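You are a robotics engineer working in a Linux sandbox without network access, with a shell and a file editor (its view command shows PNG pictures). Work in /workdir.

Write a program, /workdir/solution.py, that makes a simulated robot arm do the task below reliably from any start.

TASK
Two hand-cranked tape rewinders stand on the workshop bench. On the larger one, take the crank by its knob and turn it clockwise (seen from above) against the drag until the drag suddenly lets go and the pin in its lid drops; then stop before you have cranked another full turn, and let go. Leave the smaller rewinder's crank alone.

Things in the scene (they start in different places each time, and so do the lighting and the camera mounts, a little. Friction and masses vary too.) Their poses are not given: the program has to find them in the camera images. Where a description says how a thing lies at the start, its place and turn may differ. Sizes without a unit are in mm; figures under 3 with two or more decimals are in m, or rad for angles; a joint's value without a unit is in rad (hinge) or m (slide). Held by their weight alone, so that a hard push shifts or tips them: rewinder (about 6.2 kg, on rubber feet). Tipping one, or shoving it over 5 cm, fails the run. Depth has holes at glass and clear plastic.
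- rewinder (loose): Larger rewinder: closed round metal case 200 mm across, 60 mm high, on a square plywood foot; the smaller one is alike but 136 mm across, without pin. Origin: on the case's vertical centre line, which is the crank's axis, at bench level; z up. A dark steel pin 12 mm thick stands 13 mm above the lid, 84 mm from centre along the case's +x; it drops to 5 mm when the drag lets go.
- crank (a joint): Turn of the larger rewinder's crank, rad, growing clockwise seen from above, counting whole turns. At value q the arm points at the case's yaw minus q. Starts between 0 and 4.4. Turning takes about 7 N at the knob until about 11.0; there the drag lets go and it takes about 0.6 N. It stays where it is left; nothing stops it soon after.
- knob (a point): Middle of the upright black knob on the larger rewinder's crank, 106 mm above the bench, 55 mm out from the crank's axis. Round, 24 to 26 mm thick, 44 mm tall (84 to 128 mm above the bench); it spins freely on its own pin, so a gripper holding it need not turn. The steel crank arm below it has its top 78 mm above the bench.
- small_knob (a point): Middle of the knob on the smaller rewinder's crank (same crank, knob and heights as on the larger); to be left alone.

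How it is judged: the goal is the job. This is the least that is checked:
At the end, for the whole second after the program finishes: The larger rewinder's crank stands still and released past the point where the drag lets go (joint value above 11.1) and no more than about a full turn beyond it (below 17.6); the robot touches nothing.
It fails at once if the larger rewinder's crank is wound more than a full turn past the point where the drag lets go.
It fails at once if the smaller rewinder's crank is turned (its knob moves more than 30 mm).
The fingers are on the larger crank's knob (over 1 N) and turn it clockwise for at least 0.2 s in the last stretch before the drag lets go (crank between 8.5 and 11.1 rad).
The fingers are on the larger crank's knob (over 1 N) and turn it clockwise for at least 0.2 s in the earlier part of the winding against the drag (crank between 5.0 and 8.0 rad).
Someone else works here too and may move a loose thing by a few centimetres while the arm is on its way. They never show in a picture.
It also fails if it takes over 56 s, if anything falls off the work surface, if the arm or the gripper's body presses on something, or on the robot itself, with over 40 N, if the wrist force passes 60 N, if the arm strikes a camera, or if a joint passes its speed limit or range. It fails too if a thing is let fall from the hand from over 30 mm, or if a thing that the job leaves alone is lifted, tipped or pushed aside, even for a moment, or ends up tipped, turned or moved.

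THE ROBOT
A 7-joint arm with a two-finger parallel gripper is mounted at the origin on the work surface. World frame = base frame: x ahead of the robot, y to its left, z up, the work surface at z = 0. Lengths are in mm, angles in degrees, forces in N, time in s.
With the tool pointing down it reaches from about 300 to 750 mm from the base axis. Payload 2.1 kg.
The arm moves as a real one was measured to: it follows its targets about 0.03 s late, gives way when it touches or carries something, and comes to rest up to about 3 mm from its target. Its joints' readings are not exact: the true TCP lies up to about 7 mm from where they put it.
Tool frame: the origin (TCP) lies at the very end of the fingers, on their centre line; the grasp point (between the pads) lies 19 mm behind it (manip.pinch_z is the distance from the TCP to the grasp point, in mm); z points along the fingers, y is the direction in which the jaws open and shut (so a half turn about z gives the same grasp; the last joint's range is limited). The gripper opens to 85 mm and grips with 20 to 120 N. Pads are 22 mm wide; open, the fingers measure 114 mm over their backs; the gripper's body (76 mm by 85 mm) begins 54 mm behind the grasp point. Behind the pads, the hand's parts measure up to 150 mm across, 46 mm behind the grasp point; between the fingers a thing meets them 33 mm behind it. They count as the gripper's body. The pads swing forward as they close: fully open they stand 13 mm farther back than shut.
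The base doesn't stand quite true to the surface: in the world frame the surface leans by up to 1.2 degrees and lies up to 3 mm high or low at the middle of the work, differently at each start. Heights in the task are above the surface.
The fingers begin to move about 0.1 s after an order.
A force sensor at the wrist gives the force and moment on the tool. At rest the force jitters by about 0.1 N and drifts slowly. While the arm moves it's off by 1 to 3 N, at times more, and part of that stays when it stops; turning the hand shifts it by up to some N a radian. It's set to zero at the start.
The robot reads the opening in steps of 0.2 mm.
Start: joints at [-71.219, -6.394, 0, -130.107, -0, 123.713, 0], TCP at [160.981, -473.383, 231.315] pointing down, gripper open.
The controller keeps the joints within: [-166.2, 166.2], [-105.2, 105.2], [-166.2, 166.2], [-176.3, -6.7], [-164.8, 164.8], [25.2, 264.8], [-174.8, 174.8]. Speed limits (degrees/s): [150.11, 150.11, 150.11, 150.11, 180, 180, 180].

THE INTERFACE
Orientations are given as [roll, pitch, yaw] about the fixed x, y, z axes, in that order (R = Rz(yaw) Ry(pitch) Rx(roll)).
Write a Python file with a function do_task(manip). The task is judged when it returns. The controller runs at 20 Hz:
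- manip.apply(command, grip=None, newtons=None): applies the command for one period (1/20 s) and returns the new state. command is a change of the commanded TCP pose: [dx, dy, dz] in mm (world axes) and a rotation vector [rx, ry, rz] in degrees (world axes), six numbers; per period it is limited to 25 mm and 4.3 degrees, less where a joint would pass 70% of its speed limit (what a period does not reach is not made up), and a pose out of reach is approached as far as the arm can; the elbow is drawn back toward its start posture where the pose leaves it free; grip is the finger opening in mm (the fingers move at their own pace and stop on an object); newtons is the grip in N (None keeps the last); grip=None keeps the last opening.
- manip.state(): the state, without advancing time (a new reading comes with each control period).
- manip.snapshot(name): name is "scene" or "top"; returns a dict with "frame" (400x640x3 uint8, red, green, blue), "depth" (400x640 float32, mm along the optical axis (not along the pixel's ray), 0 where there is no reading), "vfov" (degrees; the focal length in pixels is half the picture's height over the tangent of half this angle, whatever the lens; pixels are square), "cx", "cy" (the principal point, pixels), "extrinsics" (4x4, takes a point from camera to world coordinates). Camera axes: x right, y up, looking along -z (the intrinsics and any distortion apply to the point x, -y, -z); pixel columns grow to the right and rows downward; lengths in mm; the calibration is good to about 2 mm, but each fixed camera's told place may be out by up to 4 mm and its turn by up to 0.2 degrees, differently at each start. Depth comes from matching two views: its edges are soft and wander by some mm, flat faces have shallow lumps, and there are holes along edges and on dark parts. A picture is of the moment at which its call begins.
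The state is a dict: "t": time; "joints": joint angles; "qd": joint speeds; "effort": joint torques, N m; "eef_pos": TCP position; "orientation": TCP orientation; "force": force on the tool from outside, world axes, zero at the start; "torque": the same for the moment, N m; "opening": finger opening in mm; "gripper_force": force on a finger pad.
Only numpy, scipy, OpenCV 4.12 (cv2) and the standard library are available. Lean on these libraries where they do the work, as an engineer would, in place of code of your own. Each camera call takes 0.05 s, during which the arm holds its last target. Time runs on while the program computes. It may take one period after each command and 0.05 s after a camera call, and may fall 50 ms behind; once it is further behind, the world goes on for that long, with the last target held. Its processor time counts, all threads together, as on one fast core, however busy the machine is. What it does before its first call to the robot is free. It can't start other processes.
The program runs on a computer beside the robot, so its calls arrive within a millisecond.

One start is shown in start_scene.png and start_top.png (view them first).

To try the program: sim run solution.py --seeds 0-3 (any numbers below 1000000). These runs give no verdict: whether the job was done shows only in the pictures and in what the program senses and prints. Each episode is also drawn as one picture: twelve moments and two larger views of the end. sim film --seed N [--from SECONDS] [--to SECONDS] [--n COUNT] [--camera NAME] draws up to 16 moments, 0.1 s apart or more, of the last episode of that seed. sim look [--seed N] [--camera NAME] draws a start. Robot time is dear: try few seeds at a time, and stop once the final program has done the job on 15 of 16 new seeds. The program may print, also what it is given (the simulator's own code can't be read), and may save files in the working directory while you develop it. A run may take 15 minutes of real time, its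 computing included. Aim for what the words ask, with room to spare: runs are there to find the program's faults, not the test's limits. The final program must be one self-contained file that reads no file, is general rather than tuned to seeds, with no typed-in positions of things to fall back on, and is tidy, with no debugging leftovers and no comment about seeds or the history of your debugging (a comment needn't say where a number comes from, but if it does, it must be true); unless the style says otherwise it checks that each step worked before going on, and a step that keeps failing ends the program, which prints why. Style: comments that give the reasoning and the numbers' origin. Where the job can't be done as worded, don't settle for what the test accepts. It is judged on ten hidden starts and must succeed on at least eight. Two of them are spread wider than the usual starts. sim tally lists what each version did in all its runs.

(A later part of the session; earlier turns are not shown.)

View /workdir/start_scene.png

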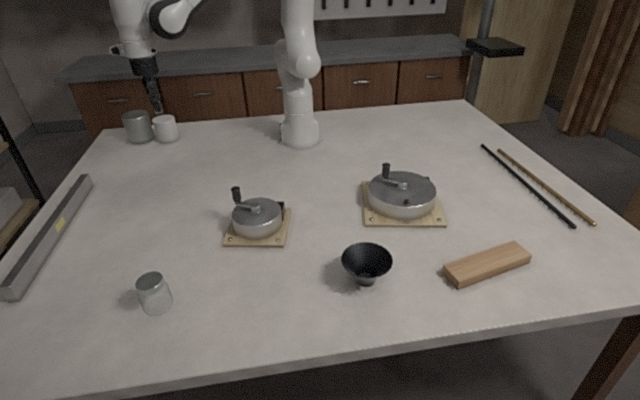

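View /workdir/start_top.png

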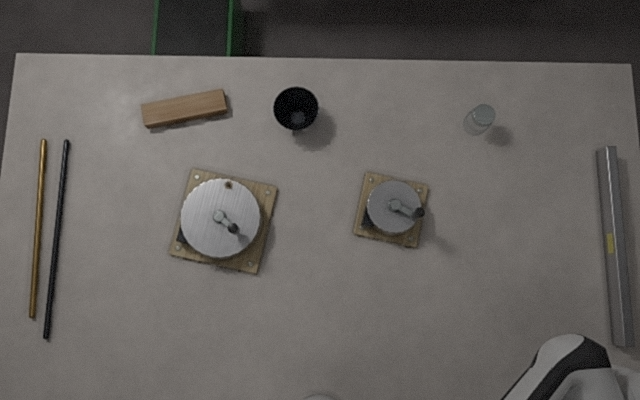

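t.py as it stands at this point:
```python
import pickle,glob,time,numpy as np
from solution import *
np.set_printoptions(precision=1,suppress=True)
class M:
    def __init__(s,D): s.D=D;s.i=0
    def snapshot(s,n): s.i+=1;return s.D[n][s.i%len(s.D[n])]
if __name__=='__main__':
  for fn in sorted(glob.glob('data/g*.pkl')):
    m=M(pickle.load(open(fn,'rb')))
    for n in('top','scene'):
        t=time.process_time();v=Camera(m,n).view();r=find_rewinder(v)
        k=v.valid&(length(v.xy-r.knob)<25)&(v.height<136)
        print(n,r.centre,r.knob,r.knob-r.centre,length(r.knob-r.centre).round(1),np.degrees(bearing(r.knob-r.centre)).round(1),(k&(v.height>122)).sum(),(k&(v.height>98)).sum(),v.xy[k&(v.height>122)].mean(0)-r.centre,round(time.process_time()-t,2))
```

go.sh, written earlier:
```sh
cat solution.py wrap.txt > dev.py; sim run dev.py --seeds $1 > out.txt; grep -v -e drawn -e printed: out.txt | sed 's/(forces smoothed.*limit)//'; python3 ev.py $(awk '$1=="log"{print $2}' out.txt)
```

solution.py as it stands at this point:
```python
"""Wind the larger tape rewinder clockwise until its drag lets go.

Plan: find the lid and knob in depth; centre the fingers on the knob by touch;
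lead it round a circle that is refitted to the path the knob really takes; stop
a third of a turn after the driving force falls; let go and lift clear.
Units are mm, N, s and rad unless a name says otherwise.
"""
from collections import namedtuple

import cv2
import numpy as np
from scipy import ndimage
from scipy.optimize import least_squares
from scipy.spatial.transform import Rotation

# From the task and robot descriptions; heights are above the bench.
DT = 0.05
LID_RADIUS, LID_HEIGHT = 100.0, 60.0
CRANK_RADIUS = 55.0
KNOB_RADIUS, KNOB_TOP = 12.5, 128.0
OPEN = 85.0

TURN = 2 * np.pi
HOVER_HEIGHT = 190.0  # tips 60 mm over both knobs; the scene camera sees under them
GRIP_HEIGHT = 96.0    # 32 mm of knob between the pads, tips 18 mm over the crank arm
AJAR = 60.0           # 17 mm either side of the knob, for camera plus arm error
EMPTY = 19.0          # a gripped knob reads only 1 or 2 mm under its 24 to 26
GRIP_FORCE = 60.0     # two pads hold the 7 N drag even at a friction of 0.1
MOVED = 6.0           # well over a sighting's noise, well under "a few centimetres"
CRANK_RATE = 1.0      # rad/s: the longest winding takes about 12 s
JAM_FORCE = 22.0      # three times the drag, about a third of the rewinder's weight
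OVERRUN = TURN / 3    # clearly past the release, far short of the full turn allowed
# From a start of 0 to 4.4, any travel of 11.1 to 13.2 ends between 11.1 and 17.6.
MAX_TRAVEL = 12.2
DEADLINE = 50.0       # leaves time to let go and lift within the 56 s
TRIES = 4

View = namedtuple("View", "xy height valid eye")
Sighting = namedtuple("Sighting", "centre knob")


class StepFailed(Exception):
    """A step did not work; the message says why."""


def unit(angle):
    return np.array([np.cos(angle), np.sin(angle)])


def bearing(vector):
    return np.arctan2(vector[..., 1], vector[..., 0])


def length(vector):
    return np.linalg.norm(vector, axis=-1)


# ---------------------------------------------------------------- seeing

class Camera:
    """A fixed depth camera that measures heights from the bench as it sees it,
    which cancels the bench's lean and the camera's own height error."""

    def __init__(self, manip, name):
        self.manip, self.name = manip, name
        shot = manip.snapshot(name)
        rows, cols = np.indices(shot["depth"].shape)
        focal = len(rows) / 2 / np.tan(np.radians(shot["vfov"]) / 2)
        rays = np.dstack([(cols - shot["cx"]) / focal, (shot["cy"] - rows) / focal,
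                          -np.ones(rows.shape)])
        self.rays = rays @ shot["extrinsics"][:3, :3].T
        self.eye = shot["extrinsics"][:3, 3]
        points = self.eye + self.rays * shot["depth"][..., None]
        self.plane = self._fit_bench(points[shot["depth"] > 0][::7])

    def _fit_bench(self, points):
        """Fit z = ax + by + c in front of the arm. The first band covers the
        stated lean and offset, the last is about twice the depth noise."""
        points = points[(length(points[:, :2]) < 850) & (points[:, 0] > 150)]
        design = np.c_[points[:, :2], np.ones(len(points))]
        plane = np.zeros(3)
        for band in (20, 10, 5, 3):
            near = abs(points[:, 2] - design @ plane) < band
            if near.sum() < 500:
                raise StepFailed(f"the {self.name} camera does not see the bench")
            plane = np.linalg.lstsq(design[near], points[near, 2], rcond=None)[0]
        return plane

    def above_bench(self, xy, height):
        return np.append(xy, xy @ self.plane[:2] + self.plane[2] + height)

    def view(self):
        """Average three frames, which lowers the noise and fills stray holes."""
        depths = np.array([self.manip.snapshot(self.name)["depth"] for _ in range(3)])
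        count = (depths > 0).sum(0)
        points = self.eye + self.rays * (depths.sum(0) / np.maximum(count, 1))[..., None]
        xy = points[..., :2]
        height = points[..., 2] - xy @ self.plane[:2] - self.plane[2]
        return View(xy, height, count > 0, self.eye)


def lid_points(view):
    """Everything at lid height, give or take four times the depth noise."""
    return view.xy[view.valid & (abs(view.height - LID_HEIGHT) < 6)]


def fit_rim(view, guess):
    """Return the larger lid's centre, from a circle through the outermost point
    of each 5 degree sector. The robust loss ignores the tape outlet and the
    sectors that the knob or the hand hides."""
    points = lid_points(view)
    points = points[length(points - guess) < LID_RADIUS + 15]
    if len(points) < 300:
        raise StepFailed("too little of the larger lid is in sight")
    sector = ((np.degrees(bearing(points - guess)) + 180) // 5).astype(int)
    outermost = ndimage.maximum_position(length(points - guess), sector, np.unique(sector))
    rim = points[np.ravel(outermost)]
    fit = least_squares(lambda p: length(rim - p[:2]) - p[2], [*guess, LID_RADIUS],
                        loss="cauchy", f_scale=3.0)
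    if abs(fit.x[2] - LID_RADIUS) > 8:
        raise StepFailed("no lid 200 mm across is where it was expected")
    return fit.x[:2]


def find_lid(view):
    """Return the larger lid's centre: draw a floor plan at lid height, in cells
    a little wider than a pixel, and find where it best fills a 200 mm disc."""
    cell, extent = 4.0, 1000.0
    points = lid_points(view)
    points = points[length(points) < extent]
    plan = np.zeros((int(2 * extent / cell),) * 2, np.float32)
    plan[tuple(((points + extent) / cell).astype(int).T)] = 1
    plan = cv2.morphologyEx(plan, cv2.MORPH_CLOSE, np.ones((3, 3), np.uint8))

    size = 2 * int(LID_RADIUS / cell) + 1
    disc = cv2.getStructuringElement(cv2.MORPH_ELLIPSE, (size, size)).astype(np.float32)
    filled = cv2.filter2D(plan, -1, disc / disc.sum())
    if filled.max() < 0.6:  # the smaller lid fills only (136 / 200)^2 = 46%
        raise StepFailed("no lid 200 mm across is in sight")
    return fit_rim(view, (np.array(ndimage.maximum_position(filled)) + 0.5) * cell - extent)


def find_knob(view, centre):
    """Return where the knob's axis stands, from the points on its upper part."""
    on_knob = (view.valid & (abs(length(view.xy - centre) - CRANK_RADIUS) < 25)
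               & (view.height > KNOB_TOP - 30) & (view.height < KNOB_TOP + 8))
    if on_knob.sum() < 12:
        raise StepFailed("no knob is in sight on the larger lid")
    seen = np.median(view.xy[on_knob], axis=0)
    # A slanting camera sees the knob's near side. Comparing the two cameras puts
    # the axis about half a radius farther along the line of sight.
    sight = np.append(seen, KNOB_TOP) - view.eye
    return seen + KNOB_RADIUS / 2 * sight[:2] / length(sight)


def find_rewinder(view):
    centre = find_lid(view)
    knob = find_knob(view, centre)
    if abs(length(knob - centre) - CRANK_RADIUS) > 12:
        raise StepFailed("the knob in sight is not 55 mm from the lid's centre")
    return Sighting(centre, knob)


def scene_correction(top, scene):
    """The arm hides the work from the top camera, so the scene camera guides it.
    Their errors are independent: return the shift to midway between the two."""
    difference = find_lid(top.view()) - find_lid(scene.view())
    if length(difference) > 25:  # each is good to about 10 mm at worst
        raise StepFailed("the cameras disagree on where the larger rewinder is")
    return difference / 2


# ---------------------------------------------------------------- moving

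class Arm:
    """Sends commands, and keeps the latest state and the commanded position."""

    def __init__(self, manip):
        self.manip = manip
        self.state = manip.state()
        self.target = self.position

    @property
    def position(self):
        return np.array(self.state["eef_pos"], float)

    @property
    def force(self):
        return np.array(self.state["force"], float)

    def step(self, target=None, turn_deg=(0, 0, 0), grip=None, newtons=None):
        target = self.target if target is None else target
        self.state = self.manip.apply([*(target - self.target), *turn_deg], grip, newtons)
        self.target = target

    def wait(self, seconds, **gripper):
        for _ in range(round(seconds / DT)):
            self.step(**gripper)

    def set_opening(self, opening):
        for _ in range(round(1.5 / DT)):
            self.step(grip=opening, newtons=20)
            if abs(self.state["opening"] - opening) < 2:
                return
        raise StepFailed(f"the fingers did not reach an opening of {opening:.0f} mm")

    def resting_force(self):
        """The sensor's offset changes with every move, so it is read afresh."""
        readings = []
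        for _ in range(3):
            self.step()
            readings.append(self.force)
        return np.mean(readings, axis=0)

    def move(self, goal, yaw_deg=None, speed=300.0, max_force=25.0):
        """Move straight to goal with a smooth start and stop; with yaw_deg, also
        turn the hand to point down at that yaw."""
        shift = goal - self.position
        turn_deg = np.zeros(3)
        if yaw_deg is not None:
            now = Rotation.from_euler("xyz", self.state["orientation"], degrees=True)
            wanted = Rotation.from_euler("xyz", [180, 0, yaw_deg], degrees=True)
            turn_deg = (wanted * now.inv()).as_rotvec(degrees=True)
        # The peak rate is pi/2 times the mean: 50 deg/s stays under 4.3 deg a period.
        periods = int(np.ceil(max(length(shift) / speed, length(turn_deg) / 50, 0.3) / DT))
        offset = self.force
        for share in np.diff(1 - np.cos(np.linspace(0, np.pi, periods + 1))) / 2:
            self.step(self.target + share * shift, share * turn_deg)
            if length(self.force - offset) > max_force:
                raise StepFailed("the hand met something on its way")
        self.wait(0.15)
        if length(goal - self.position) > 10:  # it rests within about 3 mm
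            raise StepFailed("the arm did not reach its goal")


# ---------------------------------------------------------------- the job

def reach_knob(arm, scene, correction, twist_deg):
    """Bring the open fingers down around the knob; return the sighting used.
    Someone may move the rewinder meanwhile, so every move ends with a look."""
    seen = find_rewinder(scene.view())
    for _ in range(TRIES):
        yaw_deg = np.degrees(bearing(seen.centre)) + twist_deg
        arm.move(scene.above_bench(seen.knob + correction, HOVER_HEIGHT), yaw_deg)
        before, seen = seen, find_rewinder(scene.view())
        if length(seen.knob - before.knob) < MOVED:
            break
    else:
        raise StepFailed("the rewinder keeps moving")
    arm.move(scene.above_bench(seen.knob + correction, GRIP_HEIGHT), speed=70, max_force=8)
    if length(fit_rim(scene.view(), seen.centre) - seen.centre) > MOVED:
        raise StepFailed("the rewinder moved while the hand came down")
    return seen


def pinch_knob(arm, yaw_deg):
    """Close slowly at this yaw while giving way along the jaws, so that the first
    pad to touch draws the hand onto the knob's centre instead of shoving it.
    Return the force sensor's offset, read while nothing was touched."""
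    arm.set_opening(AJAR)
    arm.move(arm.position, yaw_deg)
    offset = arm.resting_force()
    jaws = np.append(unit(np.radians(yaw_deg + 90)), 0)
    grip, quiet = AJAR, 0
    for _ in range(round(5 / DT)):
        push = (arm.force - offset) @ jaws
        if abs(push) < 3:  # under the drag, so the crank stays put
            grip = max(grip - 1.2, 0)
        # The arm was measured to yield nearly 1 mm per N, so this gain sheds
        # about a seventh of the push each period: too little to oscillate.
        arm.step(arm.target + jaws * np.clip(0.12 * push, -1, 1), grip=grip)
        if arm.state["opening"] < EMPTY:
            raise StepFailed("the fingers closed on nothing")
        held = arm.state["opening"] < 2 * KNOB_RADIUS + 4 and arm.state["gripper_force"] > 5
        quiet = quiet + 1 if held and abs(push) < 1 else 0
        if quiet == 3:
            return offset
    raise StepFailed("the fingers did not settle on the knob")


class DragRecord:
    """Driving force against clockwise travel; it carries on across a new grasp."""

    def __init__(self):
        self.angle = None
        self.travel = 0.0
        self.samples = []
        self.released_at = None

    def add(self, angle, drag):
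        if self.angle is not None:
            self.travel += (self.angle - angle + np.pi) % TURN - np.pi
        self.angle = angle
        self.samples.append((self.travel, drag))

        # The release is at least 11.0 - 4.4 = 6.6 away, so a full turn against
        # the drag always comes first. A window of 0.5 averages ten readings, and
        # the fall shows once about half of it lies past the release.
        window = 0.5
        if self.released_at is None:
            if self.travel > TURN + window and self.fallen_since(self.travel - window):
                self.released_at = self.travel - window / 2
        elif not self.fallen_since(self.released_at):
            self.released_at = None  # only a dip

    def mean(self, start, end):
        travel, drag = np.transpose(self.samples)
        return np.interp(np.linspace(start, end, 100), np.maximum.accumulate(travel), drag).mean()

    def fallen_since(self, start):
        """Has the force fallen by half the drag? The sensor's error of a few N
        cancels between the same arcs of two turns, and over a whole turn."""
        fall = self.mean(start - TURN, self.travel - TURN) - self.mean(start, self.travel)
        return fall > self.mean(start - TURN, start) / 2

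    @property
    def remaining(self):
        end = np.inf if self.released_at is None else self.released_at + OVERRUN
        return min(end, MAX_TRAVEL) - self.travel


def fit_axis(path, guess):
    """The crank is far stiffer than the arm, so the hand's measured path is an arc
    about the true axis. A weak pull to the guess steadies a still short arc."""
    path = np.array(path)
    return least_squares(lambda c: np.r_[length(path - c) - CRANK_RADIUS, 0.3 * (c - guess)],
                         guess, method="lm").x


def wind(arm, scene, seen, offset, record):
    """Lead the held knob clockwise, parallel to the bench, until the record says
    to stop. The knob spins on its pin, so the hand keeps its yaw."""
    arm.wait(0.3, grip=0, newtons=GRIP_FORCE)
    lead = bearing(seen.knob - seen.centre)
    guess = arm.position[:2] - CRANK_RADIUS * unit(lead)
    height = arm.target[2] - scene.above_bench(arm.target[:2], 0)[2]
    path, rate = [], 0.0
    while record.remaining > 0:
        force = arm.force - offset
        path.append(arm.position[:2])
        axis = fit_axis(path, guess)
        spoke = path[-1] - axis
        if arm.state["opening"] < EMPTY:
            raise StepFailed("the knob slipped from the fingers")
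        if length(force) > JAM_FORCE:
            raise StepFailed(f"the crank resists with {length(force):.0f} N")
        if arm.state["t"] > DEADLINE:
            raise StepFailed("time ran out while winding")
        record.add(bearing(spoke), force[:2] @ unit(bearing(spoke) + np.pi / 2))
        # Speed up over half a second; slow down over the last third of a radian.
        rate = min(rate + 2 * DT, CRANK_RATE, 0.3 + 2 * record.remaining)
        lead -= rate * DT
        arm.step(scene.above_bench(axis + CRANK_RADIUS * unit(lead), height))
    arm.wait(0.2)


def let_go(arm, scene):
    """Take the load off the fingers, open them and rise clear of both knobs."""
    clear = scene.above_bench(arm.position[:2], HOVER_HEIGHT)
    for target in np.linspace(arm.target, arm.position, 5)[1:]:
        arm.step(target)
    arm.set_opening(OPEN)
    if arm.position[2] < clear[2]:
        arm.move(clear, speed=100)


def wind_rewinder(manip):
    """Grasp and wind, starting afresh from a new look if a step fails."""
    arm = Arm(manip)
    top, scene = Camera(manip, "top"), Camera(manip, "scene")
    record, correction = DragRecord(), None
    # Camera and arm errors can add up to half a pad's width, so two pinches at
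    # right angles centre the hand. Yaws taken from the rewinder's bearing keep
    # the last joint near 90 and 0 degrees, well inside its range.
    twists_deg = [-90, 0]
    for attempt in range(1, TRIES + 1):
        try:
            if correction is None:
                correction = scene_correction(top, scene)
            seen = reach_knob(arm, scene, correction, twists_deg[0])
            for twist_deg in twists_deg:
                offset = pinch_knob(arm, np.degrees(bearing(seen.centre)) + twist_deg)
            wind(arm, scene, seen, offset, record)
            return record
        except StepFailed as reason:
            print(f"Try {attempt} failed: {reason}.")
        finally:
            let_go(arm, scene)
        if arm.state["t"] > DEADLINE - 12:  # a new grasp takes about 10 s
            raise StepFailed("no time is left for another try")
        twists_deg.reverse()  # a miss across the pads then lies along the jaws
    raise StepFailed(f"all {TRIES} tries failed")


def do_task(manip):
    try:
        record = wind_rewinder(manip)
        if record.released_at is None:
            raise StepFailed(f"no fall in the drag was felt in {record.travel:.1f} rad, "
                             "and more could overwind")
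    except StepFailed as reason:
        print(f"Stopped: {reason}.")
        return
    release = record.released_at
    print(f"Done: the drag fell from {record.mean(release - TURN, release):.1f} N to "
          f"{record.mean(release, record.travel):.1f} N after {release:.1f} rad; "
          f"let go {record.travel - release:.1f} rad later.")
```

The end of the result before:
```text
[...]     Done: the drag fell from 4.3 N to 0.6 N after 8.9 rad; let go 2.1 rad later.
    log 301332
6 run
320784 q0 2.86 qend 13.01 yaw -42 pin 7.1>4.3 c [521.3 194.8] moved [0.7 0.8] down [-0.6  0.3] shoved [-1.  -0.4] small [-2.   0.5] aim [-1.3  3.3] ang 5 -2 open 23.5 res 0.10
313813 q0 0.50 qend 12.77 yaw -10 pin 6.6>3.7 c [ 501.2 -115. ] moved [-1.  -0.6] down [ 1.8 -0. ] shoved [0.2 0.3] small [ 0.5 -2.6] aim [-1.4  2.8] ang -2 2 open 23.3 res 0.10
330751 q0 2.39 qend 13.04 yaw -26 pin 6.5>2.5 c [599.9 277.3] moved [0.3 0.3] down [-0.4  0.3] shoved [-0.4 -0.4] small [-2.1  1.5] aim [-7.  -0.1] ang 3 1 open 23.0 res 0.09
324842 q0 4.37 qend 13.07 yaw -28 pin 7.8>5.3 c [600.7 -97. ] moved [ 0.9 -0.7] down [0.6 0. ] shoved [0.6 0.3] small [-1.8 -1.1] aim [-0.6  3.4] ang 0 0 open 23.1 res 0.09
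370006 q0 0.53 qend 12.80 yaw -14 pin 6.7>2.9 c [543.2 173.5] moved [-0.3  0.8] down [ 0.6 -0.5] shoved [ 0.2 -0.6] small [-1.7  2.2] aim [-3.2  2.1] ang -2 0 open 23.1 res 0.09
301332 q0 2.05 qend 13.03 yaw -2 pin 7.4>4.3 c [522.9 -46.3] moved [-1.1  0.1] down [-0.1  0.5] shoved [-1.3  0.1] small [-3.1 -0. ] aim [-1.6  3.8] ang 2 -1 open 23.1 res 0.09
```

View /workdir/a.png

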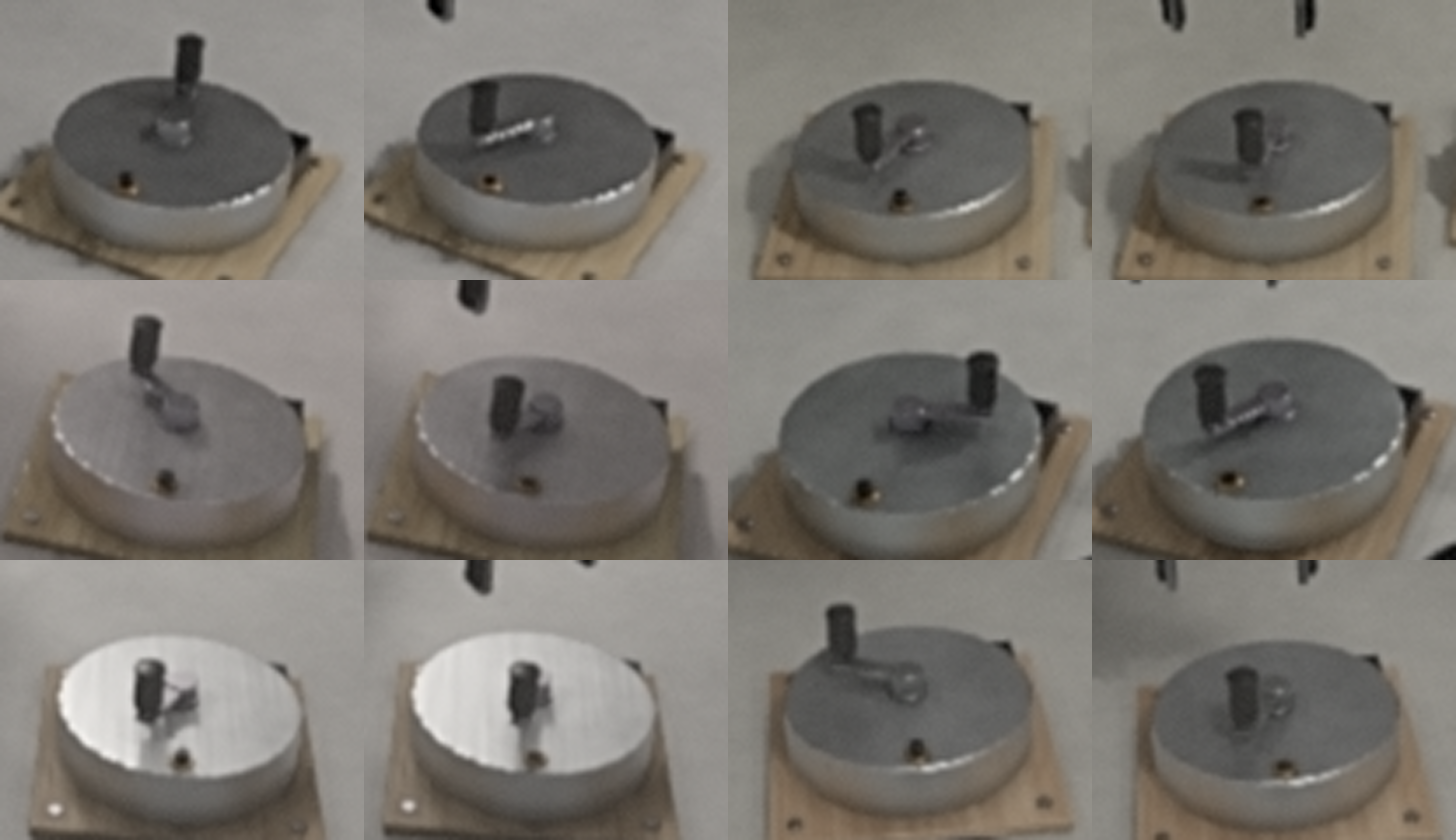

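```bash
cd /workdir; 
cat > f1.txt <<'E'

# sightings are stale: once before the approach, then again so that a finger lands on the knob; later a slip
_fr=find_rewinder;_n=[0]
def find_rewinder(v):
    r=_fr(v);_n[0]+=1;u=unit(bearing(r.centre))
    d={1:np.array([0,30.]),2:47*u,3:47*u}.get(_n[0],0)
    return Sighting(r.centre+d,r.knob+d)
_add=DragRecord.add;_s=[0]
def add(self,a,d):
    _add(self,a,d)
    if self.travel>5 and not _s[0]:
        _s[0]=1;raise StepFailed("injected slip")
DragRecord.add=add
E
cat > f2.txt <<'E'

# calibration off by a further 17 mm across the pads
_sc=scene_correction
def scene_correction(t,s): return _sc(t,s)+np.array([0,17.])
E
for f in f1 f2; do cat solution.py $f.txt wrap.txt > dev.py; sim run dev.py --seeds 7; python3 ev.py 301332; done
```

```text
seed 7: stopped at 42.90 s: the program stopped with an error, or used up its computing time (42.9 s)
  peaks (forces smoothed over 0.04 s; joint_speed as a share of its limit): {'wrist_N': 11.26, 'joint_speed': 0.43}
  printed:
    Traceback (most recent call last):
      File "/workdir/dev.py", line 439, in do_task
        pickle.dump((m.L,m.S,m.N),open(f'/workdir/data/r{k}.pkl','wb'))
        ~~~~~~~~~~~^^^^^^^^^^^^^^^^^^^^^^^^^^^^^^^^^^^^^^^^^^^^^^^^^^^^
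    OSError: [Errno 27] File too large
    Try 1 failed: the hand met something on its way.
    Try 2 failed: injected slip.
    Done: the drag fell from 4.3 N to 0.6 N after 8.9 rad; let go 2.1 rad later.
    log 301332
seed 7 drawn, picture: /workdir/pics/film_15_7.png
1 run
seed 7: ran (36.15 s)
  peaks (forces smoothed over 0.04 s; joint_speed as a share of its limit): {'wrist_N': 11.18, 'joint_speed': 0.42}
  printed:
    Try 1 failed: the fingers closed on nothing.
    Done: the drag fell from 4.2 N to 0.8 N after 8.9 rad; let go 2.1 rad later.
    log 301332
seed 7 drawn, picture: /workdir/pics/film_16_7.png
1 run
301332 q0 2.05 qend 13.02 yaw -2 pin 7.3>4.5 c [523.9 -41.2] moved [-0.9  0.3] down [-0.2 -0.1] shoved [-0.7 -0.2] small [-0.1  0.3] aim [-1.6 -1.5] ang 3 -1 open 23.0 res 0.10
Traceback (most recent call last):
  File "/workdir/ev.py", line 15, in <module>
    L,S,N=pickle.load(open(f'data/r{k}.pkl','rb'))
          ~~~~~~~~~~~^^^^^^^^^^^^^^^^^^^^^^^^^^^^^
_pickle.UnpicklingError: pickle data was truncated
```

```bash
cd /workdir; rm data/r*; sh go.sh 100-115
```

View /workdir/a.png

```text
seed 100: ran (28.7 s)
  peaks : {'wrist_N': 5.54, 'joint_speed': 0.41}
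    Done: the drag fell from 4.2 N to 0.9 N after 10.2 rad; let go 2.0 rad later.
    log 354890
seed 101: ran (28.4 s)
  peaks : {'wrist_N': 5.9, 'joint_speed': 0.47}
    Done: the drag fell from 4.2 N to 0.9 N after 10.0 rad; let go 2.1 rad later.
    log 307276
seed 102: ran (28.2 s)
  peaks : {'wrist_N': 6.77, 'joint_speed': 0.42}
    Done: the drag fell from 4.2 N to 0.7 N after 9.9 rad; let go 2.1 rad later.
    log 322704
seed 103: ran (26.95 s)
  peaks : {'wrist_N': 6.09, 'joint_speed': 0.67}
    Done: the drag fell from 4.2 N to 0.9 N after 9.0 rad; let go 2.1 rad later.
    log 324461
seed 104: ran (25.85 s)
  peaks : {'wrist_N': 5.54, 'joint_speed': 0.41}
    Done: the drag fell from 4.3 N to 0.7 N after 7.3 rad; let go 2.1 rad later.
    log 359941
seed 105: ran (28.75 s)
  peaks : {'wrist_N': 6.25, 'joint_speed': 0.4}
    Done: the drag fell from 4.3 N to 0.6 N after 9.7 rad; let go 2.1 rad later.
    log 330691
seed 106: ran (28.05 s)
  peaks : {'wrist_N': 5.35, 'joint_speed': 0.53}
    Done: the drag fell from 4.3 N to 0.9 N after 10.7 rad; let go 1.5 rad later.
    log 306854
seed 107: ran (25.8 s)
  peaks : {'wrist_N': 5.4, 'joint_speed': 0.4}
    Done: the drag fell from 4.3 N to 0.8 N after 7.3 rad; let go 2.1 rad later.
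    log 326398
seed 108: ran (27.55 s)
  peaks : {'wrist_N': 5.95, 'joint_speed': 0.4}
    Done: the drag fell from 4.3 N to 0.9 N after 8.2 rad; let go 2.1 rad later.
    log 320211
seed 109: ran (24.5 s)
  peaks : {'wrist_N': 5.94, 'joint_speed': 0.44}
    Done: the drag fell from 4.3 N to 0.8 N after 6.6 rad; let go 2.1 rad later.
    log 319829
seed 110: ran (27.71 s, 0.06 s of it while the program computed)
  peaks : {'wrist_N': 6.27, 'joint_speed': 0.44}
    Done: the drag fell from 4.3 N to 0.9 N after 8.9 rad; let go 2.1 rad later.
    log 307983
seed 111: ran (28.2 s, 0.05 s of it while the program computed)
  peaks : {'wrist_N': 6.64, 'joint_speed': 0.42}
    Done: the drag fell from 4.3 N to 0.7 N after 10.1 rad; let go 2.1 rad later.
    log 355185
seed 112: ran (26.4 s)
  peaks : {'wrist_N': 5.66, 'joint_speed': 0.41}
    Done: the drag fell from 4.3 N to 0.4 N after 7.8 rad; let go 2.1 rad later.
    log 304936
seed 113: ran (26.15 s)
  peaks : {'wrist_N': 5.44, 'joint_speed': 0.42}
    Done: the drag fell from 4.2 N to 0.7 N after 7.9 rad; let go 2.1 rad later.
    log 330021
seed 114: ran (28.0 s)
  peaks : {'wrist_N': 5.38, 'joint_speed': 0.53}
    Done: the drag fell from 4.3 N to 0.6 N after 10.4 rad; let go 1.8 rad later.
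    log 340530
seed 115: ran (26.9 s)
  peaks : {'wrist_N': 6.09, 'joint_speed': 0.52}
    Done: the drag fell from 4.2 N to 0.8 N after 9.0 rad; let go 2.1 rad later.
    log 326446
16 run
354890 q0 0.78 qend 13.00 yaw -52 pin 8.4>3.7 c [566.3 147.2] moved [0.2 0.2] down [ 0.7 -0.6] shoved [ 0.8 -0.3] small [1.  2.2] aim [-0.9  3. ] ang 1 0 open 23.0 res 0.09
307276 q0 0.97 qend 13.10 yaw 26 pin 7.1>3.2 c [ 568.4 -147.8] moved [-0.  -0.2] down [1.8 0.5] shoved [0.8 0.3] small [-4.3 -4.7] aim [0.8 4.8] ang -1 2 open 23.3 res 0.09
322704 q0 1.03 qend 13.08 yaw -22 pin 6.2>4.9 c [430.2  80.1] moved [0.3 0.3] down [-0.6 -0.4] shoved [-0.3  0.1] small [0.6 0.3] aim [1.1 4.5] ang 1 -0 open 23.0 res 0.12
324461 q0 1.93 qend 13.07 yaw -10 pin 7.8>3.4 c [ 502.5 -309.7] moved [-2.2 -0.2] down [0.8 0. ] shoved [ 1.4 -0.1] small [-1.  -2.9] aim [0.9 6.8] ang 1 -0 open 23.5 res 0.09
359941 q0 3.63 qend 13.00 yaw -16 pin 7.6>4.5 c [512.1 170.9] moved [ 0.3 -0.2] down [-0.7 -0.1] shoved [-1.   0.4] small [-1.3  0. ] aim [-1.4  1.8] ang 3 2 open 23.3 res 0.11
330691 q0 1.21 qend 13.07 yaw -10 pin 7.4>5.1 c [622.  175.3] moved [-0.2  0.1] down [ 0.4 -0.8] shoved [-0.2 -0.8] small [-2.1  1.4] aim [-1.2  7. ] ang 0 0 open 22.8 res 0.08
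306854 q0 0.21 qend 12.48 yaw 12 pin 7.9>4.2 c [ 509.6 -231.7] moved [ 0.  -0.1] down [-0.  -0.1] shoved [ 1.1 -0.3] small [-0.5 -1.3] aim [0.1 3.4] ang -2 0 open 23.0 res 0.09
326398 q0 3.57 qend 13.02 yaw -4 pin 7.4>4.4 c [660.5  70. ] moved [ 0.5 -0.1] down [ 0.3 -0.2] shoved [-0.5  0.1] small [-0.1  1.1] aim [3.1 0.3] ang 0 -0 open 23.3 res 0.09
320211 q0 2.71 qend 13.00 yaw -2 pin 6.5>2.9 c [621.3 268.6] moved [-0.7  0.7] down [ 0.9 -0.8] shoved [ 0.7 -0.6] small [-0.7  0.9] aim [-5.   0.9] ang 4 -1 open 23.1 res 0.09
319829 q0 4.40 qend 13.08 yaw 4 pin 5.2>4.1 c [ 506.2 -101.4] moved [ 1.4 -0.8] down [-0.3  0.3] shoved [-0.4  0.2] small [-6.2 -2.1] aim [0.5 3. ] ang 2 1 open 23.1 res 0.10
307983 q0 1.98 qend 13.08 yaw 28 pin 7.3>3.6 c [588.6 -93.2] moved [ 0.6 -0.2] down [-0.2  0. ] shoved [-1.  -0.1] small [-1.4 -2.6] aim [-2.8  7.1] ang -2 -2 open 23.5 res 0.09
355185 q0 0.81 qend 13.00 yaw -12 pin 6.4>3.5 c [457.   47.2] moved [-0.3  0.6] down [ 0.2 -0.7] shoved [0.3 0.3] small [0.6 0.2] aim [-0.8  3.1] ang 1 1 open 23.3 res 0.11
304936 q0 3.19 qend 13.06 yaw -34 pin 6.3>4.2 c [509.3 192.6] moved [-0.7  0.3] down [1.1 0.1] shoved [ 0.7 -0.1] small [-1.7  0.8] aim [-0.9  2.8] ang 1 -1 open 23.3 res 0.10
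330021 q0 3.20 qend 13.17 yaw 32 pin 6.3>3.4 c [546.1 137.9] moved [0.  0.1] down [ 0.7 -0.2] shoved [0.2 0.5] small [-0.  -0.1] aim [0.1 2.6] ang 2 -1 open 23.3 res 0.09
340530 q0 0.44 qend 12.71 yaw -18 pin 7.4>3.8 c [ 562.3 -280. ] moved [1.  0.2] down [-0.8  0.3] shoved [-1.1  0. ] small [-0.7 -1. ] aim [1.1 3.3] ang -2 -1 open 23.1 res 0.09
326446 q0 1.87 qend 13.04 yaw 20 pin 6.4>2.9 c [ 593.6 -264.6] moved [0.2 0.4] down [ 0.2 -0. ] shoved [-1.1  0.4] small [-1.7  0.3] aim [3.1 4.2] ang -0 2 open 23.5 res 0.08
```

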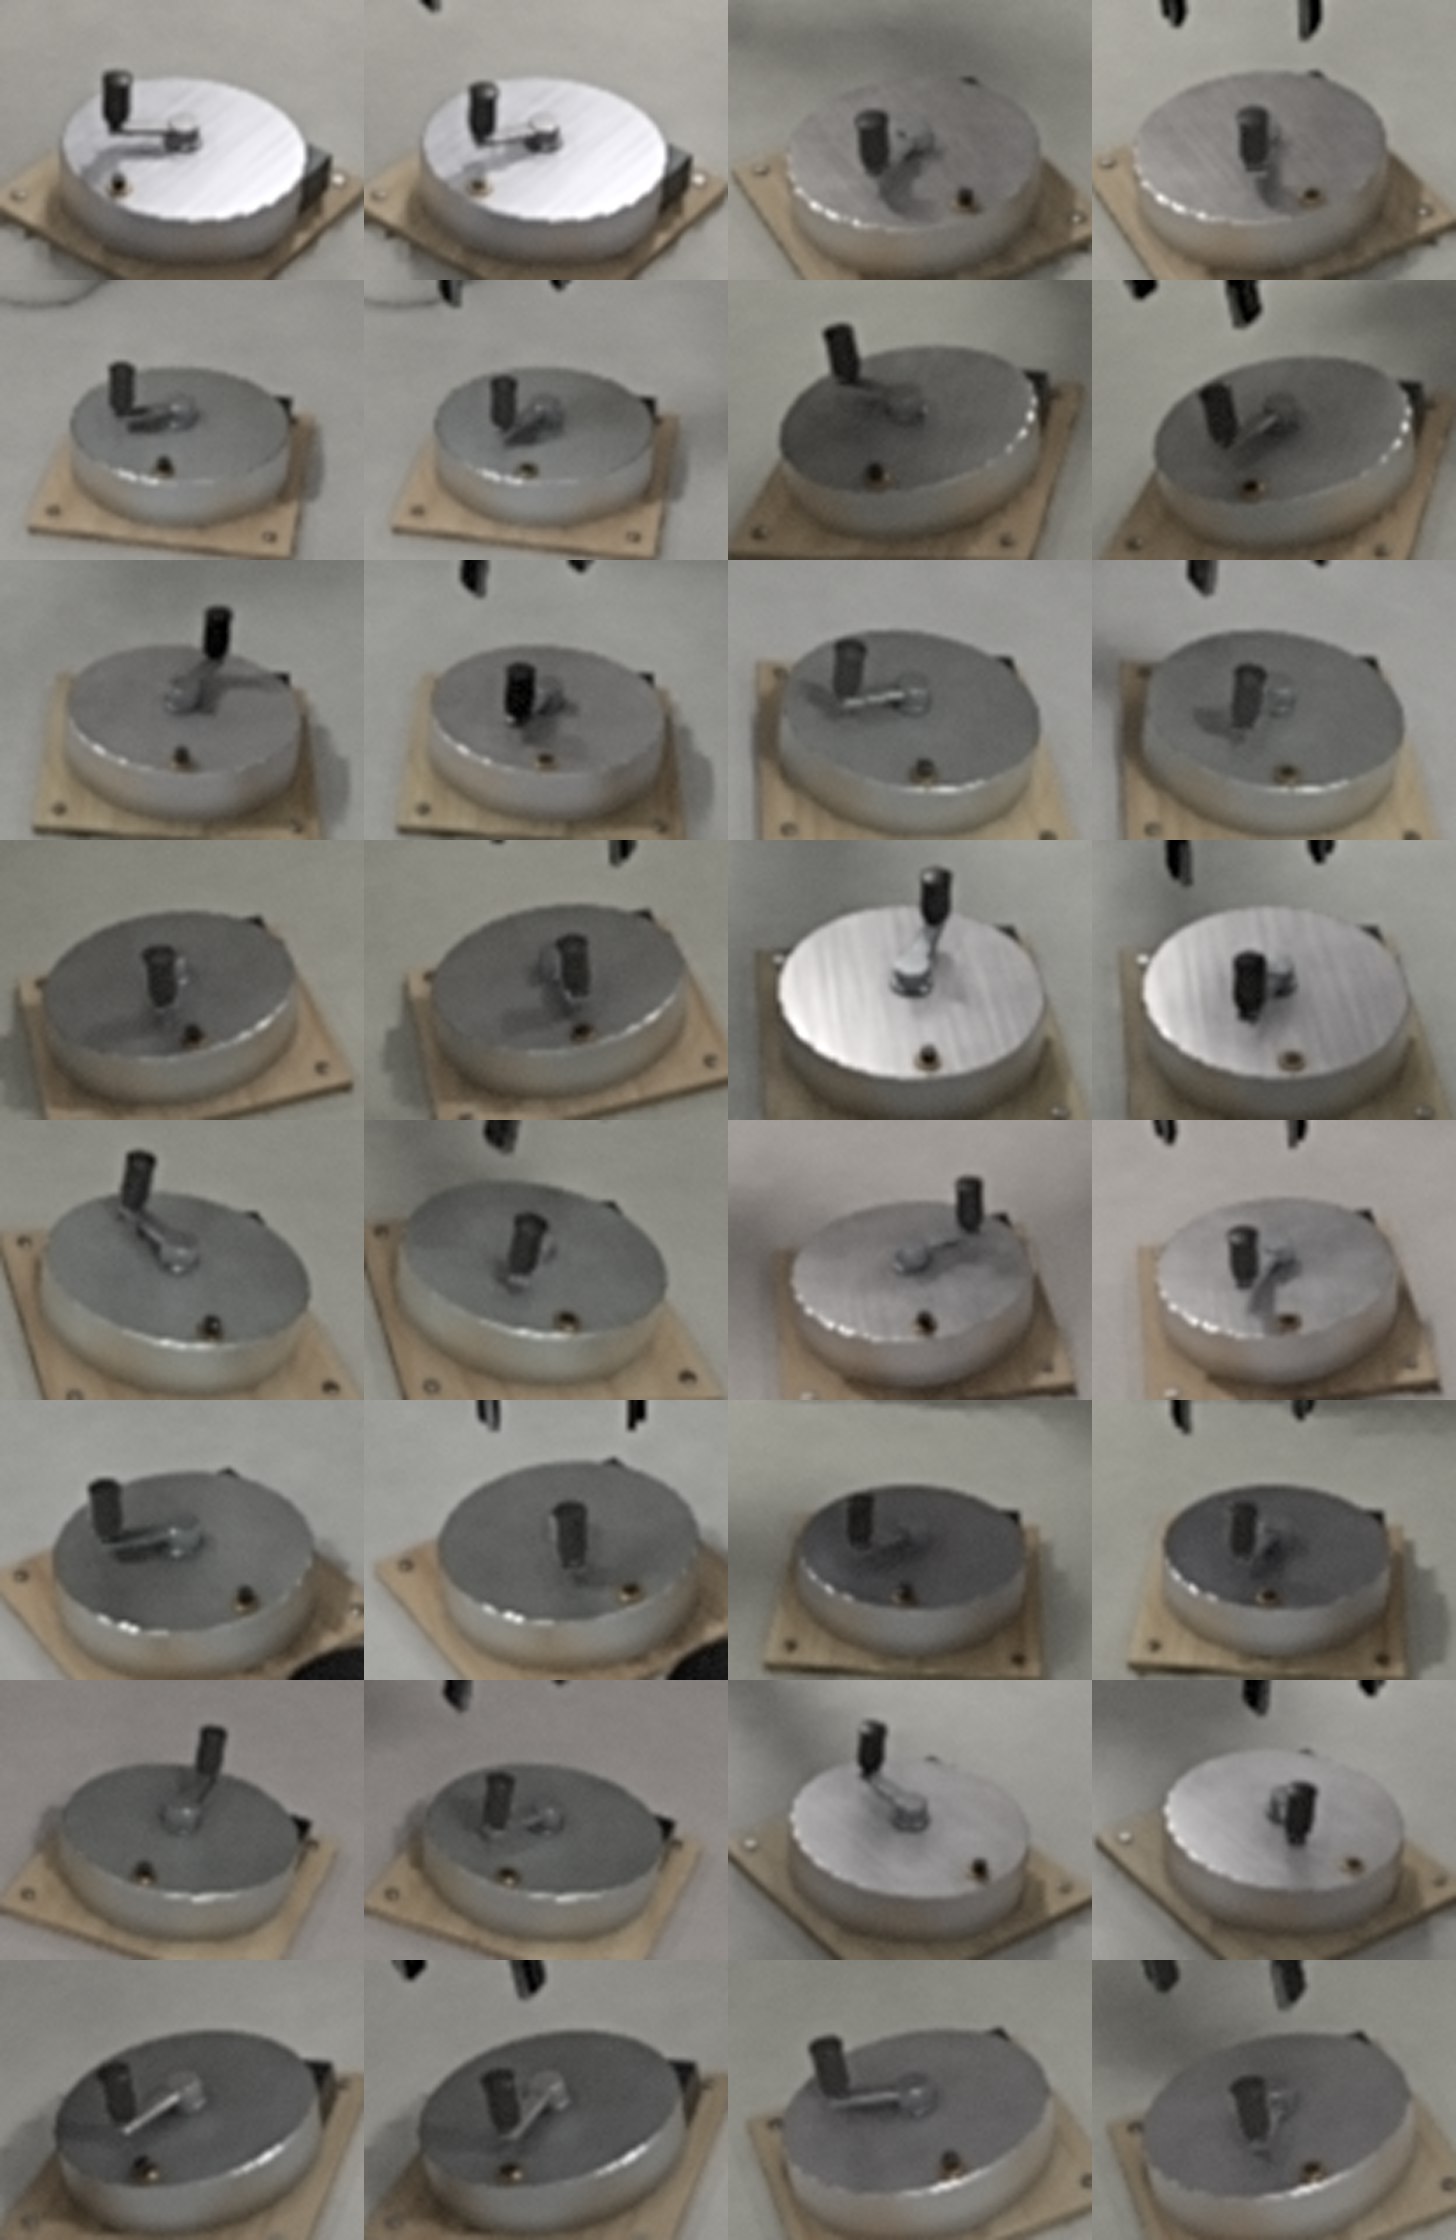

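```bash
cd /workdir; cat > t3.py <<'E'
from t import *
rows=[]
for k in(307276,319829):
    L,S,N=pickle.load(open(f'data/r{k}.pkl','rb'));sc=[s[2] for s in S if s[1]=='scene']
    v=Camera(M({'s':sc[1:4]}),'s').view();c=find_lid(v)
    m=v.valid&(v.height>105)&(v.height<135)&(length(v.xy-c)>120)&(length(v.xy)<800)&(v.xy[...,0]>300)&(abs(v.xy[...,1])<480)
    p=np.median(v.xy[m],0);y,x=np.median(np.argwhere(m),0).astype(int)
    P=np.array([l[3]['eef_pos'] for l in L]);d=length(P[:,:2]-p)
    print(k,'nearest when low',d[P[:,2]<170].min(),'lowest when near',P[d<100,2].min(initial=999))
    a,b=[np.mean([f['frame'] for f in fr],0)[y-25:y+55,x-50:x+50,::-1] for fr in(sc[1:4],sc[-3:])]
    rows.append(cv2.resize(np.hstack([a,b,np.clip(abs(a-b)*4,0,255)]).astype('u1'),None,fx=4,fy=4,interpolation=0))
cv2.imwrite('a.png',np.vstack(rows))
E
python3 t3.py; sim tally
```

View /workdir/a.png

```text
307276 nearest when low 287.1117890779843 lowest when near 999.0
319829 nearest when low 250.73927333415293 lowest when near 999.0
version 1, grab.py: 6 runs, on seeds 0-5; peak wrist force 0 N, highest fall 0 mm, largest shift of a thing to be left alone 0 mm
version 2, dev.py: 2 runs, on seeds 0-1; peak wrist force 8 N, highest fall 0 mm, largest shift of a thing to be left alone 0 mm
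version 3, dev.py: 22 runs, on seeds 2-7,100-115; peak wrist force 7 N, highest fall 0 mm, largest shift of a thing to be left alone 0 mm
version 4, dev.py: 1 runs, on seeds 7; peak wrist force 11 N, highest fall 0 mm, largest shift of a thing to be left alone 0 mm
version 5, dev.py: 1 runs, on seeds 7; peak wrist force 11 N, highest fall 0 mm, largest shift of a thing to be left alone 0 mm
The program as it stands hasn't run.
```

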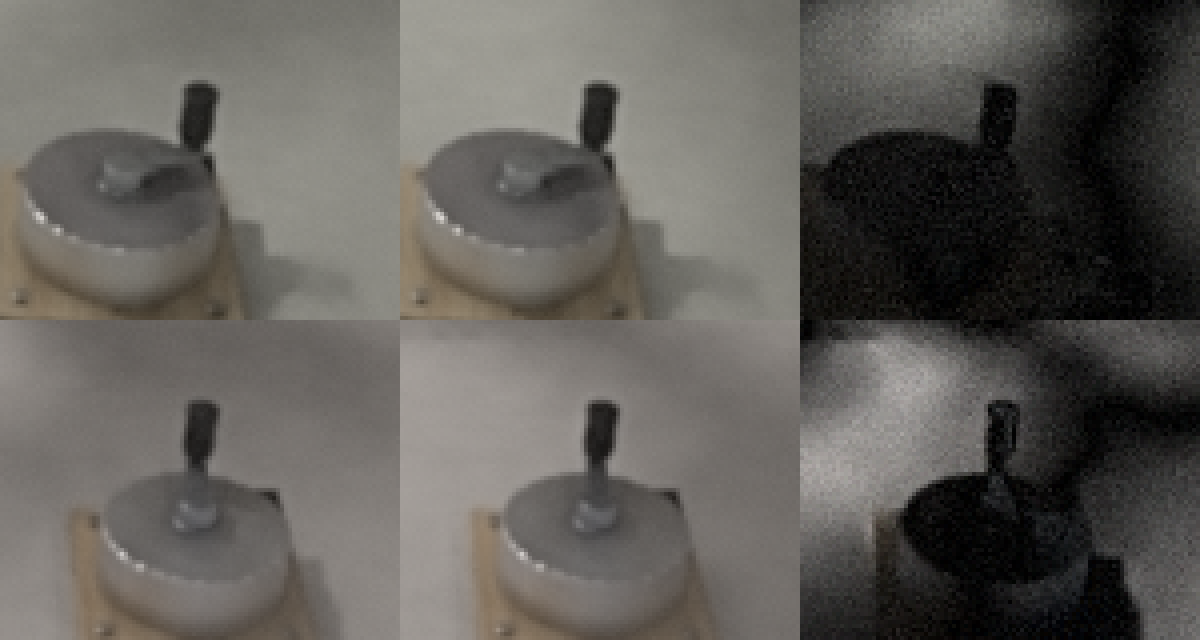

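```bash
cd /workdir; sed -i "s/# well over a sighting's noise, well under/# lid sightings repeat to about 2 mm; a move is/" solution.py; grep -n '^MOVED' solution.py; sim run solution.py --seeds 200; rm -rf data dev.py f1.txt f2.txt wrap.txt go.sh t.py t2.py t3.py p.py v.py ev.py grab.py a.png b.png out.txt __pycache__; ls
```

```text
29:MOVED = 6.0           # lid sightings repeat to about 2 mm; a move is "a few centimetres"
seed 200: ran (27.65 s)
  peaks (forces smoothed over 0.04 s; joint_speed as a share of its limit): {'wrist_N': 5.64, 'joint_speed': 0.4}
  printed:
    Done: the drag fell from 4.3 N to 0.8 N after 9.2 rad; let go 2.1 rad later.
seed 200 drawn, picture: /workdir/pics/film_33_200.png
1 run
pics
solution.py
start_scene.png
start_top.png
```

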